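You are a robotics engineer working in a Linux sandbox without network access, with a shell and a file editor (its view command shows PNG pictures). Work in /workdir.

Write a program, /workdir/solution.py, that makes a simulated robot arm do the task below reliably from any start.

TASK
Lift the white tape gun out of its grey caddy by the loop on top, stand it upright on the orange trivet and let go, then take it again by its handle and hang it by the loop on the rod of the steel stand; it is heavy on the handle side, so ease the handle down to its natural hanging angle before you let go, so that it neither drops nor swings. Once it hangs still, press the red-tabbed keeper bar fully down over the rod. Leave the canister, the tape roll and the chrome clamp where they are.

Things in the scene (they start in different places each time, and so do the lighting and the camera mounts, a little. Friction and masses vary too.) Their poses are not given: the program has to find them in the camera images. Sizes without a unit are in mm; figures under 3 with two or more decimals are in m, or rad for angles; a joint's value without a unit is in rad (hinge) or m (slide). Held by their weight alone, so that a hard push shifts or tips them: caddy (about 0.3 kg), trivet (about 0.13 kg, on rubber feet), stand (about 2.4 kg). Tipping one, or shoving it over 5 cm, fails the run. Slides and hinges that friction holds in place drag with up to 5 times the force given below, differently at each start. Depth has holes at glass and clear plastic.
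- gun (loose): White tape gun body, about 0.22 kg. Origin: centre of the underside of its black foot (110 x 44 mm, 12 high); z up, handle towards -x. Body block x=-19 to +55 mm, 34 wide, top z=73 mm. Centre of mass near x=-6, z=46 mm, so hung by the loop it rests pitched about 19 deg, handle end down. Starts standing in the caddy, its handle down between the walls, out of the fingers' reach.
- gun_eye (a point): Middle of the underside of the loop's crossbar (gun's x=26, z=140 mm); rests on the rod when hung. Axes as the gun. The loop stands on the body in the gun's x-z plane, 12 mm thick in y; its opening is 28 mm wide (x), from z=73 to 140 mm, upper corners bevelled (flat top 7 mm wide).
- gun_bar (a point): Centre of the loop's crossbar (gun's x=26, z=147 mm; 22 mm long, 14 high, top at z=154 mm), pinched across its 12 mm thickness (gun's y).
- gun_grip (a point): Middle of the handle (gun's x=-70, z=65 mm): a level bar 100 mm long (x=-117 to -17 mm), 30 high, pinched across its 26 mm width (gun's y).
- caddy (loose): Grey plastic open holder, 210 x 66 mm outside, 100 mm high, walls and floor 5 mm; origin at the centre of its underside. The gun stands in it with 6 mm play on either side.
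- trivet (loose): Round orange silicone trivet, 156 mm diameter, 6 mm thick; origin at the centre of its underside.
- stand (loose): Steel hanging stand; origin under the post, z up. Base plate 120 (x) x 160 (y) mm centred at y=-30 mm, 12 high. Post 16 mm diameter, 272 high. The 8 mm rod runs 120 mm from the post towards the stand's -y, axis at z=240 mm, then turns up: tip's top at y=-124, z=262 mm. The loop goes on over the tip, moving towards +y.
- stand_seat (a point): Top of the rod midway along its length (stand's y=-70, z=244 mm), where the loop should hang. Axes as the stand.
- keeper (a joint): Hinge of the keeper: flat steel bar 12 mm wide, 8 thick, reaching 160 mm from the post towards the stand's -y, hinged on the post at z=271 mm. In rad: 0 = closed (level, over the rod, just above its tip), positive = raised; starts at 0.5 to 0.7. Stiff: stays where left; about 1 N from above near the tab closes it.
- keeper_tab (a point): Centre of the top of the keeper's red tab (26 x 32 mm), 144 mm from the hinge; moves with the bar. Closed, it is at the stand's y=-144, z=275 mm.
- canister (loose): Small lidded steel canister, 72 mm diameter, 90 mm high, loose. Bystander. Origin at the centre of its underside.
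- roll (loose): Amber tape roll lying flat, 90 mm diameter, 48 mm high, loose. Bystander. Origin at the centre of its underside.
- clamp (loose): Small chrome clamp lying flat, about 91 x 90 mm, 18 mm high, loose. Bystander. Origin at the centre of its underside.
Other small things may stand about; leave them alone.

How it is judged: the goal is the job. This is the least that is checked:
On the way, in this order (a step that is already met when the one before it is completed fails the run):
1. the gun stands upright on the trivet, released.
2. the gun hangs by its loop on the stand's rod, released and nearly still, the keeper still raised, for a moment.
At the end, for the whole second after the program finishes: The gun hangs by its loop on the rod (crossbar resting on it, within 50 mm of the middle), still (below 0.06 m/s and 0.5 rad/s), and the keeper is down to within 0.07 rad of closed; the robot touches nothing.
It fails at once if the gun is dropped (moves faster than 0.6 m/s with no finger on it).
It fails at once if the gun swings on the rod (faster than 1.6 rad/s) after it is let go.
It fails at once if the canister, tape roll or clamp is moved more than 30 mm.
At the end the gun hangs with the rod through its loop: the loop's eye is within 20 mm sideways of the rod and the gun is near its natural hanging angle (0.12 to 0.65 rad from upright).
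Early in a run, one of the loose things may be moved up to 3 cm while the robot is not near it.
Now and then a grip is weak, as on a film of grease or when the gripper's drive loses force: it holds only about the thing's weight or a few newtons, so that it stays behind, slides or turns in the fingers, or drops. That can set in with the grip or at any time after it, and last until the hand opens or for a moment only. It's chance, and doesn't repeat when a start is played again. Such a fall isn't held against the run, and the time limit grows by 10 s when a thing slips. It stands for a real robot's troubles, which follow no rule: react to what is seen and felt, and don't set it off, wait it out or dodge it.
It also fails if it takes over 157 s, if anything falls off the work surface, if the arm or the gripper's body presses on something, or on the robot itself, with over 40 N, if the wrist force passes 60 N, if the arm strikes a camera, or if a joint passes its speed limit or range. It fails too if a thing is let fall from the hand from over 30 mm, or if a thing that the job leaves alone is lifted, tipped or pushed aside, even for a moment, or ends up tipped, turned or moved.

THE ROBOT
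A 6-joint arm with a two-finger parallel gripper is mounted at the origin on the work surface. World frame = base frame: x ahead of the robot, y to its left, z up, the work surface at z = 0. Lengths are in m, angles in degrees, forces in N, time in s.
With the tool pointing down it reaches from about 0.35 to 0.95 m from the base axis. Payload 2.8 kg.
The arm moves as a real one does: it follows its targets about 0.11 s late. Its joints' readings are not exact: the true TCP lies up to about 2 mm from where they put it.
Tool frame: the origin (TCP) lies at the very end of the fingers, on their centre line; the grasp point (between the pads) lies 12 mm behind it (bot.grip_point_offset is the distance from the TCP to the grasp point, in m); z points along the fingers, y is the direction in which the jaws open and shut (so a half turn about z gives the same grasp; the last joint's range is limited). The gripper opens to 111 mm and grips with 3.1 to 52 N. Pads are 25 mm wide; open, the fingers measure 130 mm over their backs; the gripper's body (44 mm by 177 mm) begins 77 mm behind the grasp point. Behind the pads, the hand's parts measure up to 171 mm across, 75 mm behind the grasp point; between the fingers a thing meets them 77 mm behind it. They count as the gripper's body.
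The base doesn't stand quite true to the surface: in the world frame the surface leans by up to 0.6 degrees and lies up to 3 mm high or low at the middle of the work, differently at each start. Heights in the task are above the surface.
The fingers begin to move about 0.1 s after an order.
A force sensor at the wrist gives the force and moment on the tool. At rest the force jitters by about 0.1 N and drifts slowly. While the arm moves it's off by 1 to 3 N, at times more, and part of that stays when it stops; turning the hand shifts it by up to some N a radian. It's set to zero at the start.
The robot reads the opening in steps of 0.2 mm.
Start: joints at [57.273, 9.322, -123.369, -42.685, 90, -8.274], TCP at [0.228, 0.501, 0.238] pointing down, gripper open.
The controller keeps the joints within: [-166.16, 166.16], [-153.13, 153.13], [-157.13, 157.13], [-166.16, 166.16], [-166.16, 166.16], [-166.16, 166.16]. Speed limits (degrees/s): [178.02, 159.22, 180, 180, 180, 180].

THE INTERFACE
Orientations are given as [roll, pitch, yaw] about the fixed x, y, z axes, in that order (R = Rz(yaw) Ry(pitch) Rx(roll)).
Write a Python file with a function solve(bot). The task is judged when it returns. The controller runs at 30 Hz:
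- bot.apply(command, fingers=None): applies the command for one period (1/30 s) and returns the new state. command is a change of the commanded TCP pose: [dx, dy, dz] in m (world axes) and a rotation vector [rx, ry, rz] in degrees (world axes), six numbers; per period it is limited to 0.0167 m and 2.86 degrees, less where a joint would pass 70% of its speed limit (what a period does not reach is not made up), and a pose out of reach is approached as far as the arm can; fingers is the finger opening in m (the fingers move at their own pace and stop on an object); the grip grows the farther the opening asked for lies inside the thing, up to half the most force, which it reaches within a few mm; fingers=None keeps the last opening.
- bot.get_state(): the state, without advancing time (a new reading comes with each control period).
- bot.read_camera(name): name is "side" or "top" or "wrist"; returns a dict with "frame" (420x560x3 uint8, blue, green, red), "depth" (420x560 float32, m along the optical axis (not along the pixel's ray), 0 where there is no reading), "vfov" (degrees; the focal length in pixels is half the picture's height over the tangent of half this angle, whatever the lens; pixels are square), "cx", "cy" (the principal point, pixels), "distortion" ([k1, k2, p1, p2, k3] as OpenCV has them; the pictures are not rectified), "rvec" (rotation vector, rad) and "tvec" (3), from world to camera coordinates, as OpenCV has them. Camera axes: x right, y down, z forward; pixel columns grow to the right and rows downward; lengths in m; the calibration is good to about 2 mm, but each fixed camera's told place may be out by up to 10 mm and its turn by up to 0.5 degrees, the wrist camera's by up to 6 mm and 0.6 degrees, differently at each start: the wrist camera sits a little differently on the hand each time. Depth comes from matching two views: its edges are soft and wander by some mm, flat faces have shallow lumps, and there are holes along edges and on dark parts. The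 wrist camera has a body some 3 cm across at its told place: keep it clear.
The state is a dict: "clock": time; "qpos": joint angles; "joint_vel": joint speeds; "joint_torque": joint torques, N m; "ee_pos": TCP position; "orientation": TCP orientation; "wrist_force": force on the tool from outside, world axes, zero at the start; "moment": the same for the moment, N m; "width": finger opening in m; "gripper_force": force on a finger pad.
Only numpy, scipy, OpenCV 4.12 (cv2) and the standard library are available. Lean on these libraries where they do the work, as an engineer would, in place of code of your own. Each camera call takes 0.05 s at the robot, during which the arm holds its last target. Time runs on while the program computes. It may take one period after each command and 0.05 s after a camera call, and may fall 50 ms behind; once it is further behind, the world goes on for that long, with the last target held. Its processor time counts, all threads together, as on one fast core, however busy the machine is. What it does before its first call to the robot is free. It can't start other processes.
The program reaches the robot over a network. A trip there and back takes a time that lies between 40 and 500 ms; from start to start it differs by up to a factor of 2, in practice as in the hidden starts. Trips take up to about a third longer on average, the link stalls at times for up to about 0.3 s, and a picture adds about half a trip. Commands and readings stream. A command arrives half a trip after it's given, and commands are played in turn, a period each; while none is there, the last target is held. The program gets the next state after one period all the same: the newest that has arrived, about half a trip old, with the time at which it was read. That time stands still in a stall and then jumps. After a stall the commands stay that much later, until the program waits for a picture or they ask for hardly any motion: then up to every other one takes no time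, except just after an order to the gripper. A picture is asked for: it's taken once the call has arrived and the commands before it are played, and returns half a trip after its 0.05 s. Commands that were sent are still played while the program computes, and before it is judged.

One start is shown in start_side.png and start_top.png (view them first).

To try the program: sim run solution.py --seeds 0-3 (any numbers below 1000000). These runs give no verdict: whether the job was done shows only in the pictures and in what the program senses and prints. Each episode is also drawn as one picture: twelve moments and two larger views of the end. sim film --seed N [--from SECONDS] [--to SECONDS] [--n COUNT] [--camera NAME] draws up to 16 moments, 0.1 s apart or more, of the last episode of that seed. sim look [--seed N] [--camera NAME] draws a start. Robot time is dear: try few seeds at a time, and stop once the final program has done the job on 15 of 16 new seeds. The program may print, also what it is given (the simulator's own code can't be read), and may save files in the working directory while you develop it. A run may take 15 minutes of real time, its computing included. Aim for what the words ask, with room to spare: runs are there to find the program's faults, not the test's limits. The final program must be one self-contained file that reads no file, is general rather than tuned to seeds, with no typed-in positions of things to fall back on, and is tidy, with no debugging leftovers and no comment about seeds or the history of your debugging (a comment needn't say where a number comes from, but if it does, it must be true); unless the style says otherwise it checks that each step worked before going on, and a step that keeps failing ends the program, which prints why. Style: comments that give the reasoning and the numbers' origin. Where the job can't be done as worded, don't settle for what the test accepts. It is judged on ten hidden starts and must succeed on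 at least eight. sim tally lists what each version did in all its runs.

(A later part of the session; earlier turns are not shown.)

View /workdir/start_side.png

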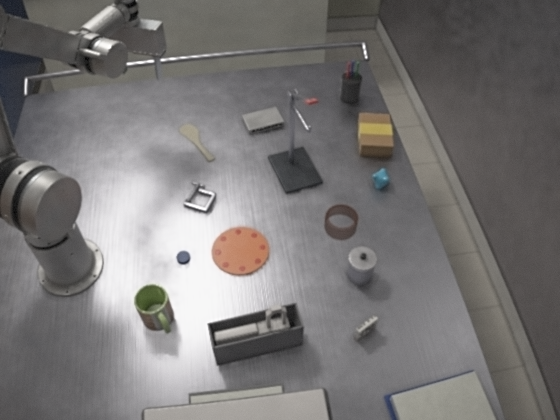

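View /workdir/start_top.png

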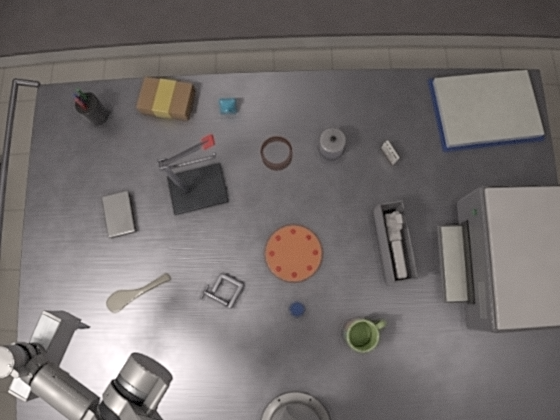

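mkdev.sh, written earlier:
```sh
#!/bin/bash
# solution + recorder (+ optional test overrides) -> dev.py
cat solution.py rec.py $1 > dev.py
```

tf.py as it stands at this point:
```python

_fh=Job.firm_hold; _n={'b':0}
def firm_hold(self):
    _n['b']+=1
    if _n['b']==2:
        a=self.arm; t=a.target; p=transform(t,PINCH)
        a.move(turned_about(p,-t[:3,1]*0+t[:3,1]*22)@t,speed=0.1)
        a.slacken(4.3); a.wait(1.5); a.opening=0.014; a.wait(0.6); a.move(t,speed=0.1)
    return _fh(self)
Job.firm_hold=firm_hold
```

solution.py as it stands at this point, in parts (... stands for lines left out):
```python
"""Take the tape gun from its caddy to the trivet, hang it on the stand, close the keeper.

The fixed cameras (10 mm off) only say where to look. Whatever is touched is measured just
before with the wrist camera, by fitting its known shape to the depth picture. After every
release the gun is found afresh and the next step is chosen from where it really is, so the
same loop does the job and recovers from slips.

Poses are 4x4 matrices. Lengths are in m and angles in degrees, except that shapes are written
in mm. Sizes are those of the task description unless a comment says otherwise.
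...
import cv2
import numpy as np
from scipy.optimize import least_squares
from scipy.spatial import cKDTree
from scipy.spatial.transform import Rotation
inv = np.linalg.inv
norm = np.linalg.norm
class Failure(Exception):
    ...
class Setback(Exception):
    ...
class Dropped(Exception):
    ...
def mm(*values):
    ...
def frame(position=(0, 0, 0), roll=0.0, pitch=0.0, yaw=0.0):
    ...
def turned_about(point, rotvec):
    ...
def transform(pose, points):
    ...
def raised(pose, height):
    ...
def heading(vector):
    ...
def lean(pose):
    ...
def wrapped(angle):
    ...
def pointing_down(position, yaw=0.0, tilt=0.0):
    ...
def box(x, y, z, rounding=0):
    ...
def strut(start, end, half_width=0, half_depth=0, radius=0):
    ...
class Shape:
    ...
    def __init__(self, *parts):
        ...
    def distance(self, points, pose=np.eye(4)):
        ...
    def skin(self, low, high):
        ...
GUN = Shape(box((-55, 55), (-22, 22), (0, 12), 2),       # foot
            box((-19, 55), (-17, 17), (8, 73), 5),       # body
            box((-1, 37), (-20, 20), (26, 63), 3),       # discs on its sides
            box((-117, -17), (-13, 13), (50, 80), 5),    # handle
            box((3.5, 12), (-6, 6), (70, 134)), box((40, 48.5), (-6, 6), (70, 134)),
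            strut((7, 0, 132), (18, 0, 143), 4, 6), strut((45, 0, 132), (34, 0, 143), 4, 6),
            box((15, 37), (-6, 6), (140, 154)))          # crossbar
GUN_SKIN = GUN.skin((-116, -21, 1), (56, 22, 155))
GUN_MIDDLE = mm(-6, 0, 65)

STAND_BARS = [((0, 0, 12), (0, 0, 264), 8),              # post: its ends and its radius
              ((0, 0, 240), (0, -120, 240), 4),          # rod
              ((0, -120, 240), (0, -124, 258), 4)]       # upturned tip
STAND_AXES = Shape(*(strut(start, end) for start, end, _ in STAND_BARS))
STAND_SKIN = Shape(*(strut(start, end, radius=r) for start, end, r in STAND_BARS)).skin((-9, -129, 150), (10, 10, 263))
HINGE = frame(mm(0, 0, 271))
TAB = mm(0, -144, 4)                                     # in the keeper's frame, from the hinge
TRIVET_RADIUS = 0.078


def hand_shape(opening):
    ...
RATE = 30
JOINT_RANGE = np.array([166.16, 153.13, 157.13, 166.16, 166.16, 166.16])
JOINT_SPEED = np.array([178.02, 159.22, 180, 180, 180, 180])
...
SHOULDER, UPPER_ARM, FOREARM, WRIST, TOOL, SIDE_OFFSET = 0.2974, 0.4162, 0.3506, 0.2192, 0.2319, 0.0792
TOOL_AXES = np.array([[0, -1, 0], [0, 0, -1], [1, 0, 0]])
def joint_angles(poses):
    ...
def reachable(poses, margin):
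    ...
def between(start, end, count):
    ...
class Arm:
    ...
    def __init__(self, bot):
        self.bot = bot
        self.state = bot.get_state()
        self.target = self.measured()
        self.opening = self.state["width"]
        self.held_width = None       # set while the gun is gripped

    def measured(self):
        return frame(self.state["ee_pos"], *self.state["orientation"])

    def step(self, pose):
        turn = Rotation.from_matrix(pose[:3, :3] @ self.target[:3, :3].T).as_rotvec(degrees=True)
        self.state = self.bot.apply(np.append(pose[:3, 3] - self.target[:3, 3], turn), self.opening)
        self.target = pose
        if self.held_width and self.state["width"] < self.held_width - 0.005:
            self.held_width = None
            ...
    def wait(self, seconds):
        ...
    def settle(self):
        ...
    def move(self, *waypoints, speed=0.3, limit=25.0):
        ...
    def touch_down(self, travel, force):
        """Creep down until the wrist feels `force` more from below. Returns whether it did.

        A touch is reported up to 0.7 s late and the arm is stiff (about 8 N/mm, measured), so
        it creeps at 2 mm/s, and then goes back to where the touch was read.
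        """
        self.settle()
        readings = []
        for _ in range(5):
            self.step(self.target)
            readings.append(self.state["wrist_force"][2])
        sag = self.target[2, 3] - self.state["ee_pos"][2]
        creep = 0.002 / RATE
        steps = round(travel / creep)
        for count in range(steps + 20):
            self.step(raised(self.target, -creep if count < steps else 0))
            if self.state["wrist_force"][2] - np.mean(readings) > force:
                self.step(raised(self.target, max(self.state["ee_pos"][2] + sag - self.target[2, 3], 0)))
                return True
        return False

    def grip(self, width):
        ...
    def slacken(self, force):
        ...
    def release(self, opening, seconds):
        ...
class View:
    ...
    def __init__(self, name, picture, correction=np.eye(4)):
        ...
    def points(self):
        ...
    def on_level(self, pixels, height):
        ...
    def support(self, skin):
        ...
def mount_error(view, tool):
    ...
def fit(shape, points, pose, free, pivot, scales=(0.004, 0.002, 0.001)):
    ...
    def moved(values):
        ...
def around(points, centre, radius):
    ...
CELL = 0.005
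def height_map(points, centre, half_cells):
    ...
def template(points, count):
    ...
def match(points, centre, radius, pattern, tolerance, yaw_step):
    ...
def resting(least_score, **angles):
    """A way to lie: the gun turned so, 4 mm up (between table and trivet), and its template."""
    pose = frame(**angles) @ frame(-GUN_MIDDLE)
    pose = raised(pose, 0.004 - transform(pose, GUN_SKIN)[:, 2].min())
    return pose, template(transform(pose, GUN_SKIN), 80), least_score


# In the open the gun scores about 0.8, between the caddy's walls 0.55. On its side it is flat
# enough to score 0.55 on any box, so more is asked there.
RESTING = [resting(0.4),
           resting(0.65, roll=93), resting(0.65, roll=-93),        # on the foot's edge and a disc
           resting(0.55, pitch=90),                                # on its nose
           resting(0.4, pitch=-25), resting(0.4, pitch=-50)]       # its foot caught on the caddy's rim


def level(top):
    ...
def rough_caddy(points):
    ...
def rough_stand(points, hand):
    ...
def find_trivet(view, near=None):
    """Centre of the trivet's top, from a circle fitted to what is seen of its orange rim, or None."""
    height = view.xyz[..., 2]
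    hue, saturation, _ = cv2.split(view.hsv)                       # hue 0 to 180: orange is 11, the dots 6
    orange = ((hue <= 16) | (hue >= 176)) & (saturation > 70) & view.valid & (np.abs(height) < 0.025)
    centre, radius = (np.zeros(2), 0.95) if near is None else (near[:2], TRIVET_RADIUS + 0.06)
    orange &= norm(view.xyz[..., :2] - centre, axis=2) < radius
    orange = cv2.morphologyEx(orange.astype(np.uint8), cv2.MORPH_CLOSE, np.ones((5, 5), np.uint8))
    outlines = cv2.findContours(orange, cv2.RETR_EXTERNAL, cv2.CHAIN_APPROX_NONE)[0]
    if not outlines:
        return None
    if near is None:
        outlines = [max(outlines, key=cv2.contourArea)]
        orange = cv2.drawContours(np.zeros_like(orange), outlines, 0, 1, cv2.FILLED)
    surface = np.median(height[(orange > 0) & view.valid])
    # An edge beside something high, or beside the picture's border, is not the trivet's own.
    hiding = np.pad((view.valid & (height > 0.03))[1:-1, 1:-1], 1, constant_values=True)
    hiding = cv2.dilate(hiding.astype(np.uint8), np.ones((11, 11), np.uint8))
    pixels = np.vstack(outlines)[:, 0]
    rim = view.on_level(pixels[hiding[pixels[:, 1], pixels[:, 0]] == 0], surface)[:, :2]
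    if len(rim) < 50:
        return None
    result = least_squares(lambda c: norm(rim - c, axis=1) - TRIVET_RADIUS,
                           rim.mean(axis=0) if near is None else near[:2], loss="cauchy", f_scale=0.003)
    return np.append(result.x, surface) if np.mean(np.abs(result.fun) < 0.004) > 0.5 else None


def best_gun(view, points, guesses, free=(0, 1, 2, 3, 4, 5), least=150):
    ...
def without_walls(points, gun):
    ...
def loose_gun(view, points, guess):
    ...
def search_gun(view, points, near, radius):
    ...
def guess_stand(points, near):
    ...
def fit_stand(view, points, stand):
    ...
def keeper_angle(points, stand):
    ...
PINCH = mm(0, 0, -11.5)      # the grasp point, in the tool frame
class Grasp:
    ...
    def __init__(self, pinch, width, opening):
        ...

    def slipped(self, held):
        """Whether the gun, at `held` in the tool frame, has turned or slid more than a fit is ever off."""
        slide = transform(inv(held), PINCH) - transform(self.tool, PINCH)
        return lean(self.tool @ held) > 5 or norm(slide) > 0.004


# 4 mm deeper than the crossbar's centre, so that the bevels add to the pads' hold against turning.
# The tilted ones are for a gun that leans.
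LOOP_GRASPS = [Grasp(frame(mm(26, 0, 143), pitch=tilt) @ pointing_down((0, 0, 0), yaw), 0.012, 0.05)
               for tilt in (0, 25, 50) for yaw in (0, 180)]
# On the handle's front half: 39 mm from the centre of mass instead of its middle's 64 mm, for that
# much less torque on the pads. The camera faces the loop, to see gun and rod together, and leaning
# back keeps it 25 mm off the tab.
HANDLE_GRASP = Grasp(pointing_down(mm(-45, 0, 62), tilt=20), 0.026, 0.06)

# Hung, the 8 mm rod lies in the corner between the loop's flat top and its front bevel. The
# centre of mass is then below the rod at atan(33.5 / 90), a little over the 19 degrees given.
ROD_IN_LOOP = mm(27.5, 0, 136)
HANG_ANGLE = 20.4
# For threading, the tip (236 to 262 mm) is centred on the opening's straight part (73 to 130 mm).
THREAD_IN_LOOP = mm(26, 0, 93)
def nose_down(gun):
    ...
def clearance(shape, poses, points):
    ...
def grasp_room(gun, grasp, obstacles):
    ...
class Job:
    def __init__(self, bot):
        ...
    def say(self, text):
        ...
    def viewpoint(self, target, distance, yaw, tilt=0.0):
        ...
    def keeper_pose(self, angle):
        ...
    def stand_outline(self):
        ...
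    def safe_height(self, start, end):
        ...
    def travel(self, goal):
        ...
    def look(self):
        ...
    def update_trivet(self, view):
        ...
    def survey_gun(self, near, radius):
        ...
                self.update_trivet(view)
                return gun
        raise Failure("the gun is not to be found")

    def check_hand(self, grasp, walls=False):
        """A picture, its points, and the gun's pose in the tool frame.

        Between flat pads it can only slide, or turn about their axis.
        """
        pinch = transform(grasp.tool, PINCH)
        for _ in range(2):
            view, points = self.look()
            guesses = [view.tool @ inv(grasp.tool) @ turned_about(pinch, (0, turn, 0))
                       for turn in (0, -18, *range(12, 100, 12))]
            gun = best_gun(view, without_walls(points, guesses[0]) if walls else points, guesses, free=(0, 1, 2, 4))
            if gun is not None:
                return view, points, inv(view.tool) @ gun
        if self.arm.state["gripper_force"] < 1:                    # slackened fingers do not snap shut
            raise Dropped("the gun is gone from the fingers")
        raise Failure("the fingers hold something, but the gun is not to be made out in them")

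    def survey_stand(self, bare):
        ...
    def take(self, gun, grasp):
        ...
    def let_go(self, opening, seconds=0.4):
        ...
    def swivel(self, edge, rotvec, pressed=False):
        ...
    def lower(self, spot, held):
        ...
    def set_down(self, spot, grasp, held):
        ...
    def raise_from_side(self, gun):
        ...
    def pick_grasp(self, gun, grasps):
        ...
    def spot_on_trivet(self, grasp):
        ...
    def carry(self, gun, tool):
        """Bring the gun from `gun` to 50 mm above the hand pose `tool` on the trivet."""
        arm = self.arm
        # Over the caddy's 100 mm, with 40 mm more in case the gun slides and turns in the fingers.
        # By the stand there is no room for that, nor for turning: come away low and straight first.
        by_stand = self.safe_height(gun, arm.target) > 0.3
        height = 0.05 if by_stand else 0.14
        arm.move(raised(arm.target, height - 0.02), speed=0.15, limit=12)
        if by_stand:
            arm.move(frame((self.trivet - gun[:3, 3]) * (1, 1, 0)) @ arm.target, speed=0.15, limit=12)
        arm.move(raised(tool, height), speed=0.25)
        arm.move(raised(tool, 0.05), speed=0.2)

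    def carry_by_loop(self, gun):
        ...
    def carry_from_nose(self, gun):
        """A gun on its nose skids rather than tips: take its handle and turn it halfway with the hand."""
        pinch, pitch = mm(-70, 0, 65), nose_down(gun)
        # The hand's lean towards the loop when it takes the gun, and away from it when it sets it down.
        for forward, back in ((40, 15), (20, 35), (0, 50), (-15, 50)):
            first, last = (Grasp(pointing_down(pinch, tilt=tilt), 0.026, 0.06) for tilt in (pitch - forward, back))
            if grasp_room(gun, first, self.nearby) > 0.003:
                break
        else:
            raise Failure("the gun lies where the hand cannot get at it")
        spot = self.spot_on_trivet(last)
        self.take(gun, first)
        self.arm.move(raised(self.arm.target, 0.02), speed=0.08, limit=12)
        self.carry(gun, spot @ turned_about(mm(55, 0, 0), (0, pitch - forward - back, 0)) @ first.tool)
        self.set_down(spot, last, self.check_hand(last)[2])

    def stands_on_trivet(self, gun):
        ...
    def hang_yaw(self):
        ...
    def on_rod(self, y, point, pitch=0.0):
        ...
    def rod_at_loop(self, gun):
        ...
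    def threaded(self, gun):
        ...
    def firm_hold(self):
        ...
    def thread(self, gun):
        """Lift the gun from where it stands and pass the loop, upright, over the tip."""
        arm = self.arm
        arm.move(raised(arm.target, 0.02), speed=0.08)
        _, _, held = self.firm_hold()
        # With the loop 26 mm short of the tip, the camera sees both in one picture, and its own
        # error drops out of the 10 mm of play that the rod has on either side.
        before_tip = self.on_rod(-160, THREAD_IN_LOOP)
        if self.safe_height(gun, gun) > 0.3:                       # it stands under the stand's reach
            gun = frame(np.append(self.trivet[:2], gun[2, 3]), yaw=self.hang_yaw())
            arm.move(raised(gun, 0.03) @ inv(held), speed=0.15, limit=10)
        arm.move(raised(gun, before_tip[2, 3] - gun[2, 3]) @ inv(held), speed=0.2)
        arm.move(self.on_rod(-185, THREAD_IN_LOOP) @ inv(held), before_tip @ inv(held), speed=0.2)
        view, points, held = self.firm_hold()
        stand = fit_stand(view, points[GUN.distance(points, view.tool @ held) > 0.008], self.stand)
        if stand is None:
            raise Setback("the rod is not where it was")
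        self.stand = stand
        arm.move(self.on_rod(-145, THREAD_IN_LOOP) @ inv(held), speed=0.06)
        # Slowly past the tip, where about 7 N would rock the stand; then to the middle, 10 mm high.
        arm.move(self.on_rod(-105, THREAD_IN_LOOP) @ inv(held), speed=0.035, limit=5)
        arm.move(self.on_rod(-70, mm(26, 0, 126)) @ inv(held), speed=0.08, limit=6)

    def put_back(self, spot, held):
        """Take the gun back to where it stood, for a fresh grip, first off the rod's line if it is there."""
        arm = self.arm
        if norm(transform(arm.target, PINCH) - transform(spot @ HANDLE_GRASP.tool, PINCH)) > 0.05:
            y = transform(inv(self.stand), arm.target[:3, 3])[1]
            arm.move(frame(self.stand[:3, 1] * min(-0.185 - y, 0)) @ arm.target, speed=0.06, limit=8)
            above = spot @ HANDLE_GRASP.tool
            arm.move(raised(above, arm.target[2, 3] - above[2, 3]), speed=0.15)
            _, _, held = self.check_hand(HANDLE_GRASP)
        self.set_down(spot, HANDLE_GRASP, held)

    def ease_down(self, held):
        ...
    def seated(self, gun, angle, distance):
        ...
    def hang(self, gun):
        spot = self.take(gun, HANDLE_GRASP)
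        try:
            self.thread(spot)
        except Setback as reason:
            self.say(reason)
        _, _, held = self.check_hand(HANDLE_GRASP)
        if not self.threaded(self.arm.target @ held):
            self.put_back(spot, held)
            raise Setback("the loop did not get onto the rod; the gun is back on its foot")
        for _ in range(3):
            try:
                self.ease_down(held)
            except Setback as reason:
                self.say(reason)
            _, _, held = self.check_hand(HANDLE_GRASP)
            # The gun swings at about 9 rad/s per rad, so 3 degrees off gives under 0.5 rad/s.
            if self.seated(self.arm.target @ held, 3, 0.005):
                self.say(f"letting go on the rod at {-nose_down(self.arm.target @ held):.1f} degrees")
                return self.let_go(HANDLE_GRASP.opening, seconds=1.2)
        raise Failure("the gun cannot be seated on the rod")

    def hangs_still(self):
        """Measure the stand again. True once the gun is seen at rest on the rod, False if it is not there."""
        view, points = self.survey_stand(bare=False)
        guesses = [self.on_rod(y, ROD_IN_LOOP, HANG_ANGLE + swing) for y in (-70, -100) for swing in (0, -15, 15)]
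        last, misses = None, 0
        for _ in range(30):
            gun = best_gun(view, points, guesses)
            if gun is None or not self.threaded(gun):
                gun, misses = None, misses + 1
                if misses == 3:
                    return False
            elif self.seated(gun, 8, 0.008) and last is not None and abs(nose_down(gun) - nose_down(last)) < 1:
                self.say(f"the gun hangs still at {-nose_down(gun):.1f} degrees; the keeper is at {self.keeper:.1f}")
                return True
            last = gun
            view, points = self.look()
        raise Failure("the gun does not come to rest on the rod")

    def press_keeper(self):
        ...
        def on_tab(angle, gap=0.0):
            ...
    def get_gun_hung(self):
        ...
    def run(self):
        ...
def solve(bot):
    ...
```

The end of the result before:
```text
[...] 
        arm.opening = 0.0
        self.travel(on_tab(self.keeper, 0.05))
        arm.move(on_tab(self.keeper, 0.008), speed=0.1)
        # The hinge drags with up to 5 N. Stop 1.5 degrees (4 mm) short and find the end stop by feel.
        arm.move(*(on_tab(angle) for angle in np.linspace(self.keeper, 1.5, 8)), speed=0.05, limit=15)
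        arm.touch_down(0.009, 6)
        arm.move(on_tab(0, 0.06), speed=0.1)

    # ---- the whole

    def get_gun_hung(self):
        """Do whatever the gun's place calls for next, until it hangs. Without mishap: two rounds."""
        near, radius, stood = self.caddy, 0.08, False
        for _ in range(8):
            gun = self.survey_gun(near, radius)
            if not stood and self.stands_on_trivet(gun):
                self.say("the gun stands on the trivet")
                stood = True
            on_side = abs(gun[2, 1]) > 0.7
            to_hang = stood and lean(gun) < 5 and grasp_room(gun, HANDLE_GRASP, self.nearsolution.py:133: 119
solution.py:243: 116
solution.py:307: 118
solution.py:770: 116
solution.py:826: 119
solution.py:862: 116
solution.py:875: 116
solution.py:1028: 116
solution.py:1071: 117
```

```bash
cd /workdir; python3 - <<'E'
s=open('solution.py').read()
def sub(a,b):
    global s
    assert a in s,a
    s=s.replace(a,b)
sub('''        """Take the gun back to where it stood, for a fresh grip, first off the rod's line if it is there."""''',
'''        """Stand the gun down again for a fresh grip: where it was if barely lifted, else on the trivet."""''')
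sub('''            above = spot @ HANDLE_GRASP.tool
''','''            # A gun hanging steeply skids rather than tips, so the hand takes out up to 30 degrees.
            more = np.clip(nose_down(arm.target @ held) - 35, 0, 30)
            leaning = Grasp(frame(HANDLE_PINCH, pitch=-more) @ pointing_down((0, 0, 0), tilt=HANDLE_TILT), 0.026, 0.06)
            spot = self.spot_on_trivet(leaning)
            above = spot @ leaning.tool
''')
s=s.replace("Grasp(frame(HANDLE_PINCH, pitch=-more) @ pointing_down((0, 0, 0), tilt=HANDLE_TILT), 0.026, 0.06)","handle_grasp(HANDLE_X, HANDLE_TILT + more)")
sub("HANDLE_GRASP = Grasp(pointing_down(mm(-45, 0, 62), tilt=20), 0.026, 0.06)","HANDLE_X, HANDLE_TILT = -45, 20\nHANDLE_GRASP = handle_grasp(HANDLE_X, HANDLE_TILT)")
sub("# 4 mm deeper than the crossbar's",'''def handle_grasp(x, tilt):
    """At the gun's `x` (mm), 3 mm under the handle's middle so that the pads cover its height."""
    return Grasp(pointing_down(mm(x, 0, 62), tilt=tilt), 0.026, 0.06)


# 4 mm deeper than the crossbar's''')
sub("        pinch, pitch = mm(-70, 0, 65), nose_down(gun)\n","        pitch = nose_down(gun)\n")
sub("first, last = (Grasp(pointing_down(pinch, tilt=tilt), 0.026, 0.06) for tilt in (pitch - forward, back))","first, last = handle_grasp(-70, pitch - forward), handle_grasp(-70, back)")
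sub('''        """Whether the gun, at `held` in the tool frame, has turned or slid more than a fit is ever off."""''',
'''        """Whether the gun, at `held` in the tool frame, has moved. Good grips read within 1.2 degrees,
        1.2 mm in height and 2.2 mm along the gun."""''')
sub("> 5 or norm(slide) > 0.004","> 5 or abs(slide[2]) > 0.0035 or norm(slide) > 0.008")
sub(" more from below. Returns whether it did.\n"," more from below, by `travel` at most.\n")
sub("                return True\n        return False\n\n    def grip","                return\n\n    def grip")
sub("        for count in range(steps + 20):\n","        for count in range(steps + 20):                            # 20 more for the last readings to arrive\n")
sub("The fixed cameras (10 mm off) only say where to look.","The top camera (up to 10 mm off) only says where to look.")
sub("orange is 11, the dots 6","the trivet reads 10, its dots 6")
sub("enough to score 0.55 on any box","enough to score 0.55 on a plain box")
sub("keeps it 25 mm off the tab","keeps it about 25 mm off the tab")
sub('''"""Bring the gun from `gun` to 50 mm above the hand pose `tool` on the trivet."""''','''"""Bring the gun, just lifted 20 mm from `gun`, to 50 mm above the hand pose `tool` on the trivet."""''')
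sub("        # Slowly past the tip, where about 7 N would rock the stand; then to the middle, 10 mm high.\n",
"        # Slowly past the tip, where about 7 N would rock the stand (24 N x 75 mm to the base's edge\n        # / 250 mm up); then to the rod's middle, with the crossbar 10 mm clear.\n")
sub("            # The gun swings at about 9 rad/s per rad, so 3 degrees off gives under 0.5 rad/s.\n",
"            # As a 96 mm pendulum it peaks at about 10 rad/s per rad: 3 degrees off gives 0.5 rad/s.\n")
sub("            y = transform(inv(self.stand), arm.target[:3, 3])[1]\n","            y = transform(inv(self.stand), arm.target[:3, 3])[1]   # first back along the rod's line\n")
sub("        self.target = self.measured()\n","        self.target = frame(self.state[\"ee_pos\"], *self.state[\"orientation\"])\n")
sub('''    def measured(self):
        return frame(self.state["ee_pos"], *self.state["orientation"])

''','')
sub("STAND_SKIN = Shape(*(strut(start, end, radius=r) for start, end, r in STAND_BARS)).skin((-9, -129, 150), (10, 10, 263))",
"STAND = Shape(*(strut(start, end, radius=radius) for start, end, radius in STAND_BARS))\nSTAND_SKIN = STAND.skin((-9, -129, 150), (10, 10, 263))")
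sub("        pinch = transform(grasp.tool, PINCH)\n        for _ in range(2):","        pinch = transform(grasp.tool, PINCH)\n        for _ in range(2):")
sub("Between flat pads it can only slide, or turn about their axis.","Between flat pads it can only slide, or turn about their axis. `walls`: it is in the caddy.")
sub("range(12, 100, 12)","range(12, 110, 12)")
open('solution.py','w').write(s)
E
sed -i 's/a.slacken(4.3); a.wait(1.5)/a.slacken(4.8); a.wait(1.5)/' tf.py; ./mkdev.sh tf.py; sim run dev.py --seeds 15-16
```

```text
seed 15: ran (67.24 s, 5.45 s of it while the program computed)
  peaks (forces smoothed over 0.04 s; joint_speed as a share of its limit): {'wrist_N': 13.4, 'joint_speed': 0.5}
  printed:
      26.0 s  the gun stands on the trivet
      44.1 s  the gun has moved in the fingers
      48.8 s  the gun is turned 59 degrees; tipping it back on its edge
      55.0 s  the gun is turned 41 degrees; tipping it back on its edge
      56.2 s  the hand ran into something
      58.3 s  the gun is turned 41 degrees; tipping it back on its edge
      62.6 s  the gun is turned 31 degrees; tipping it back on its edge
      64.5 s  the hand ran into something
    Stopped: the gun cannot be set down upright.
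    /workdir/data/r_179922888427.pkl
seed 16: ran (125.89 s, 6.47 s of it while the program computed)
  peaks (forces smoothed over 0.04 s; joint_speed as a share of its limit): {'wrist_N': 12.44, 'joint_speed': 0.55}
  printed:
      28.7 s  the gun stands on the trivet
      49.4 s  the gun has moved in the fingers
      56.6 s  the gun is turned 48 degrees; tipping it back on its edge
      62.5 s  the gun is turned 32 degrees; tipping it back on its edge
      74.6 s  the loop did not get onto the rod; the gun is back on its foot
     103.5 s  letting go on the rod at 20.3 degrees
     109.8 s  the gun hangs still at 20.1 degrees; the keeper is at 36.4
     124.2 s  the gun hangs still at 20.3 degrees; the keeper is at 0.1
     124.2 s  done
    /workdir/data/r_179922894300.pkl
seed 15 drawn, picture: /workdir/pics/film_30_15.png
seed 16 drawn, picture: /workdir/pics/film_30_16.png
2 run
```

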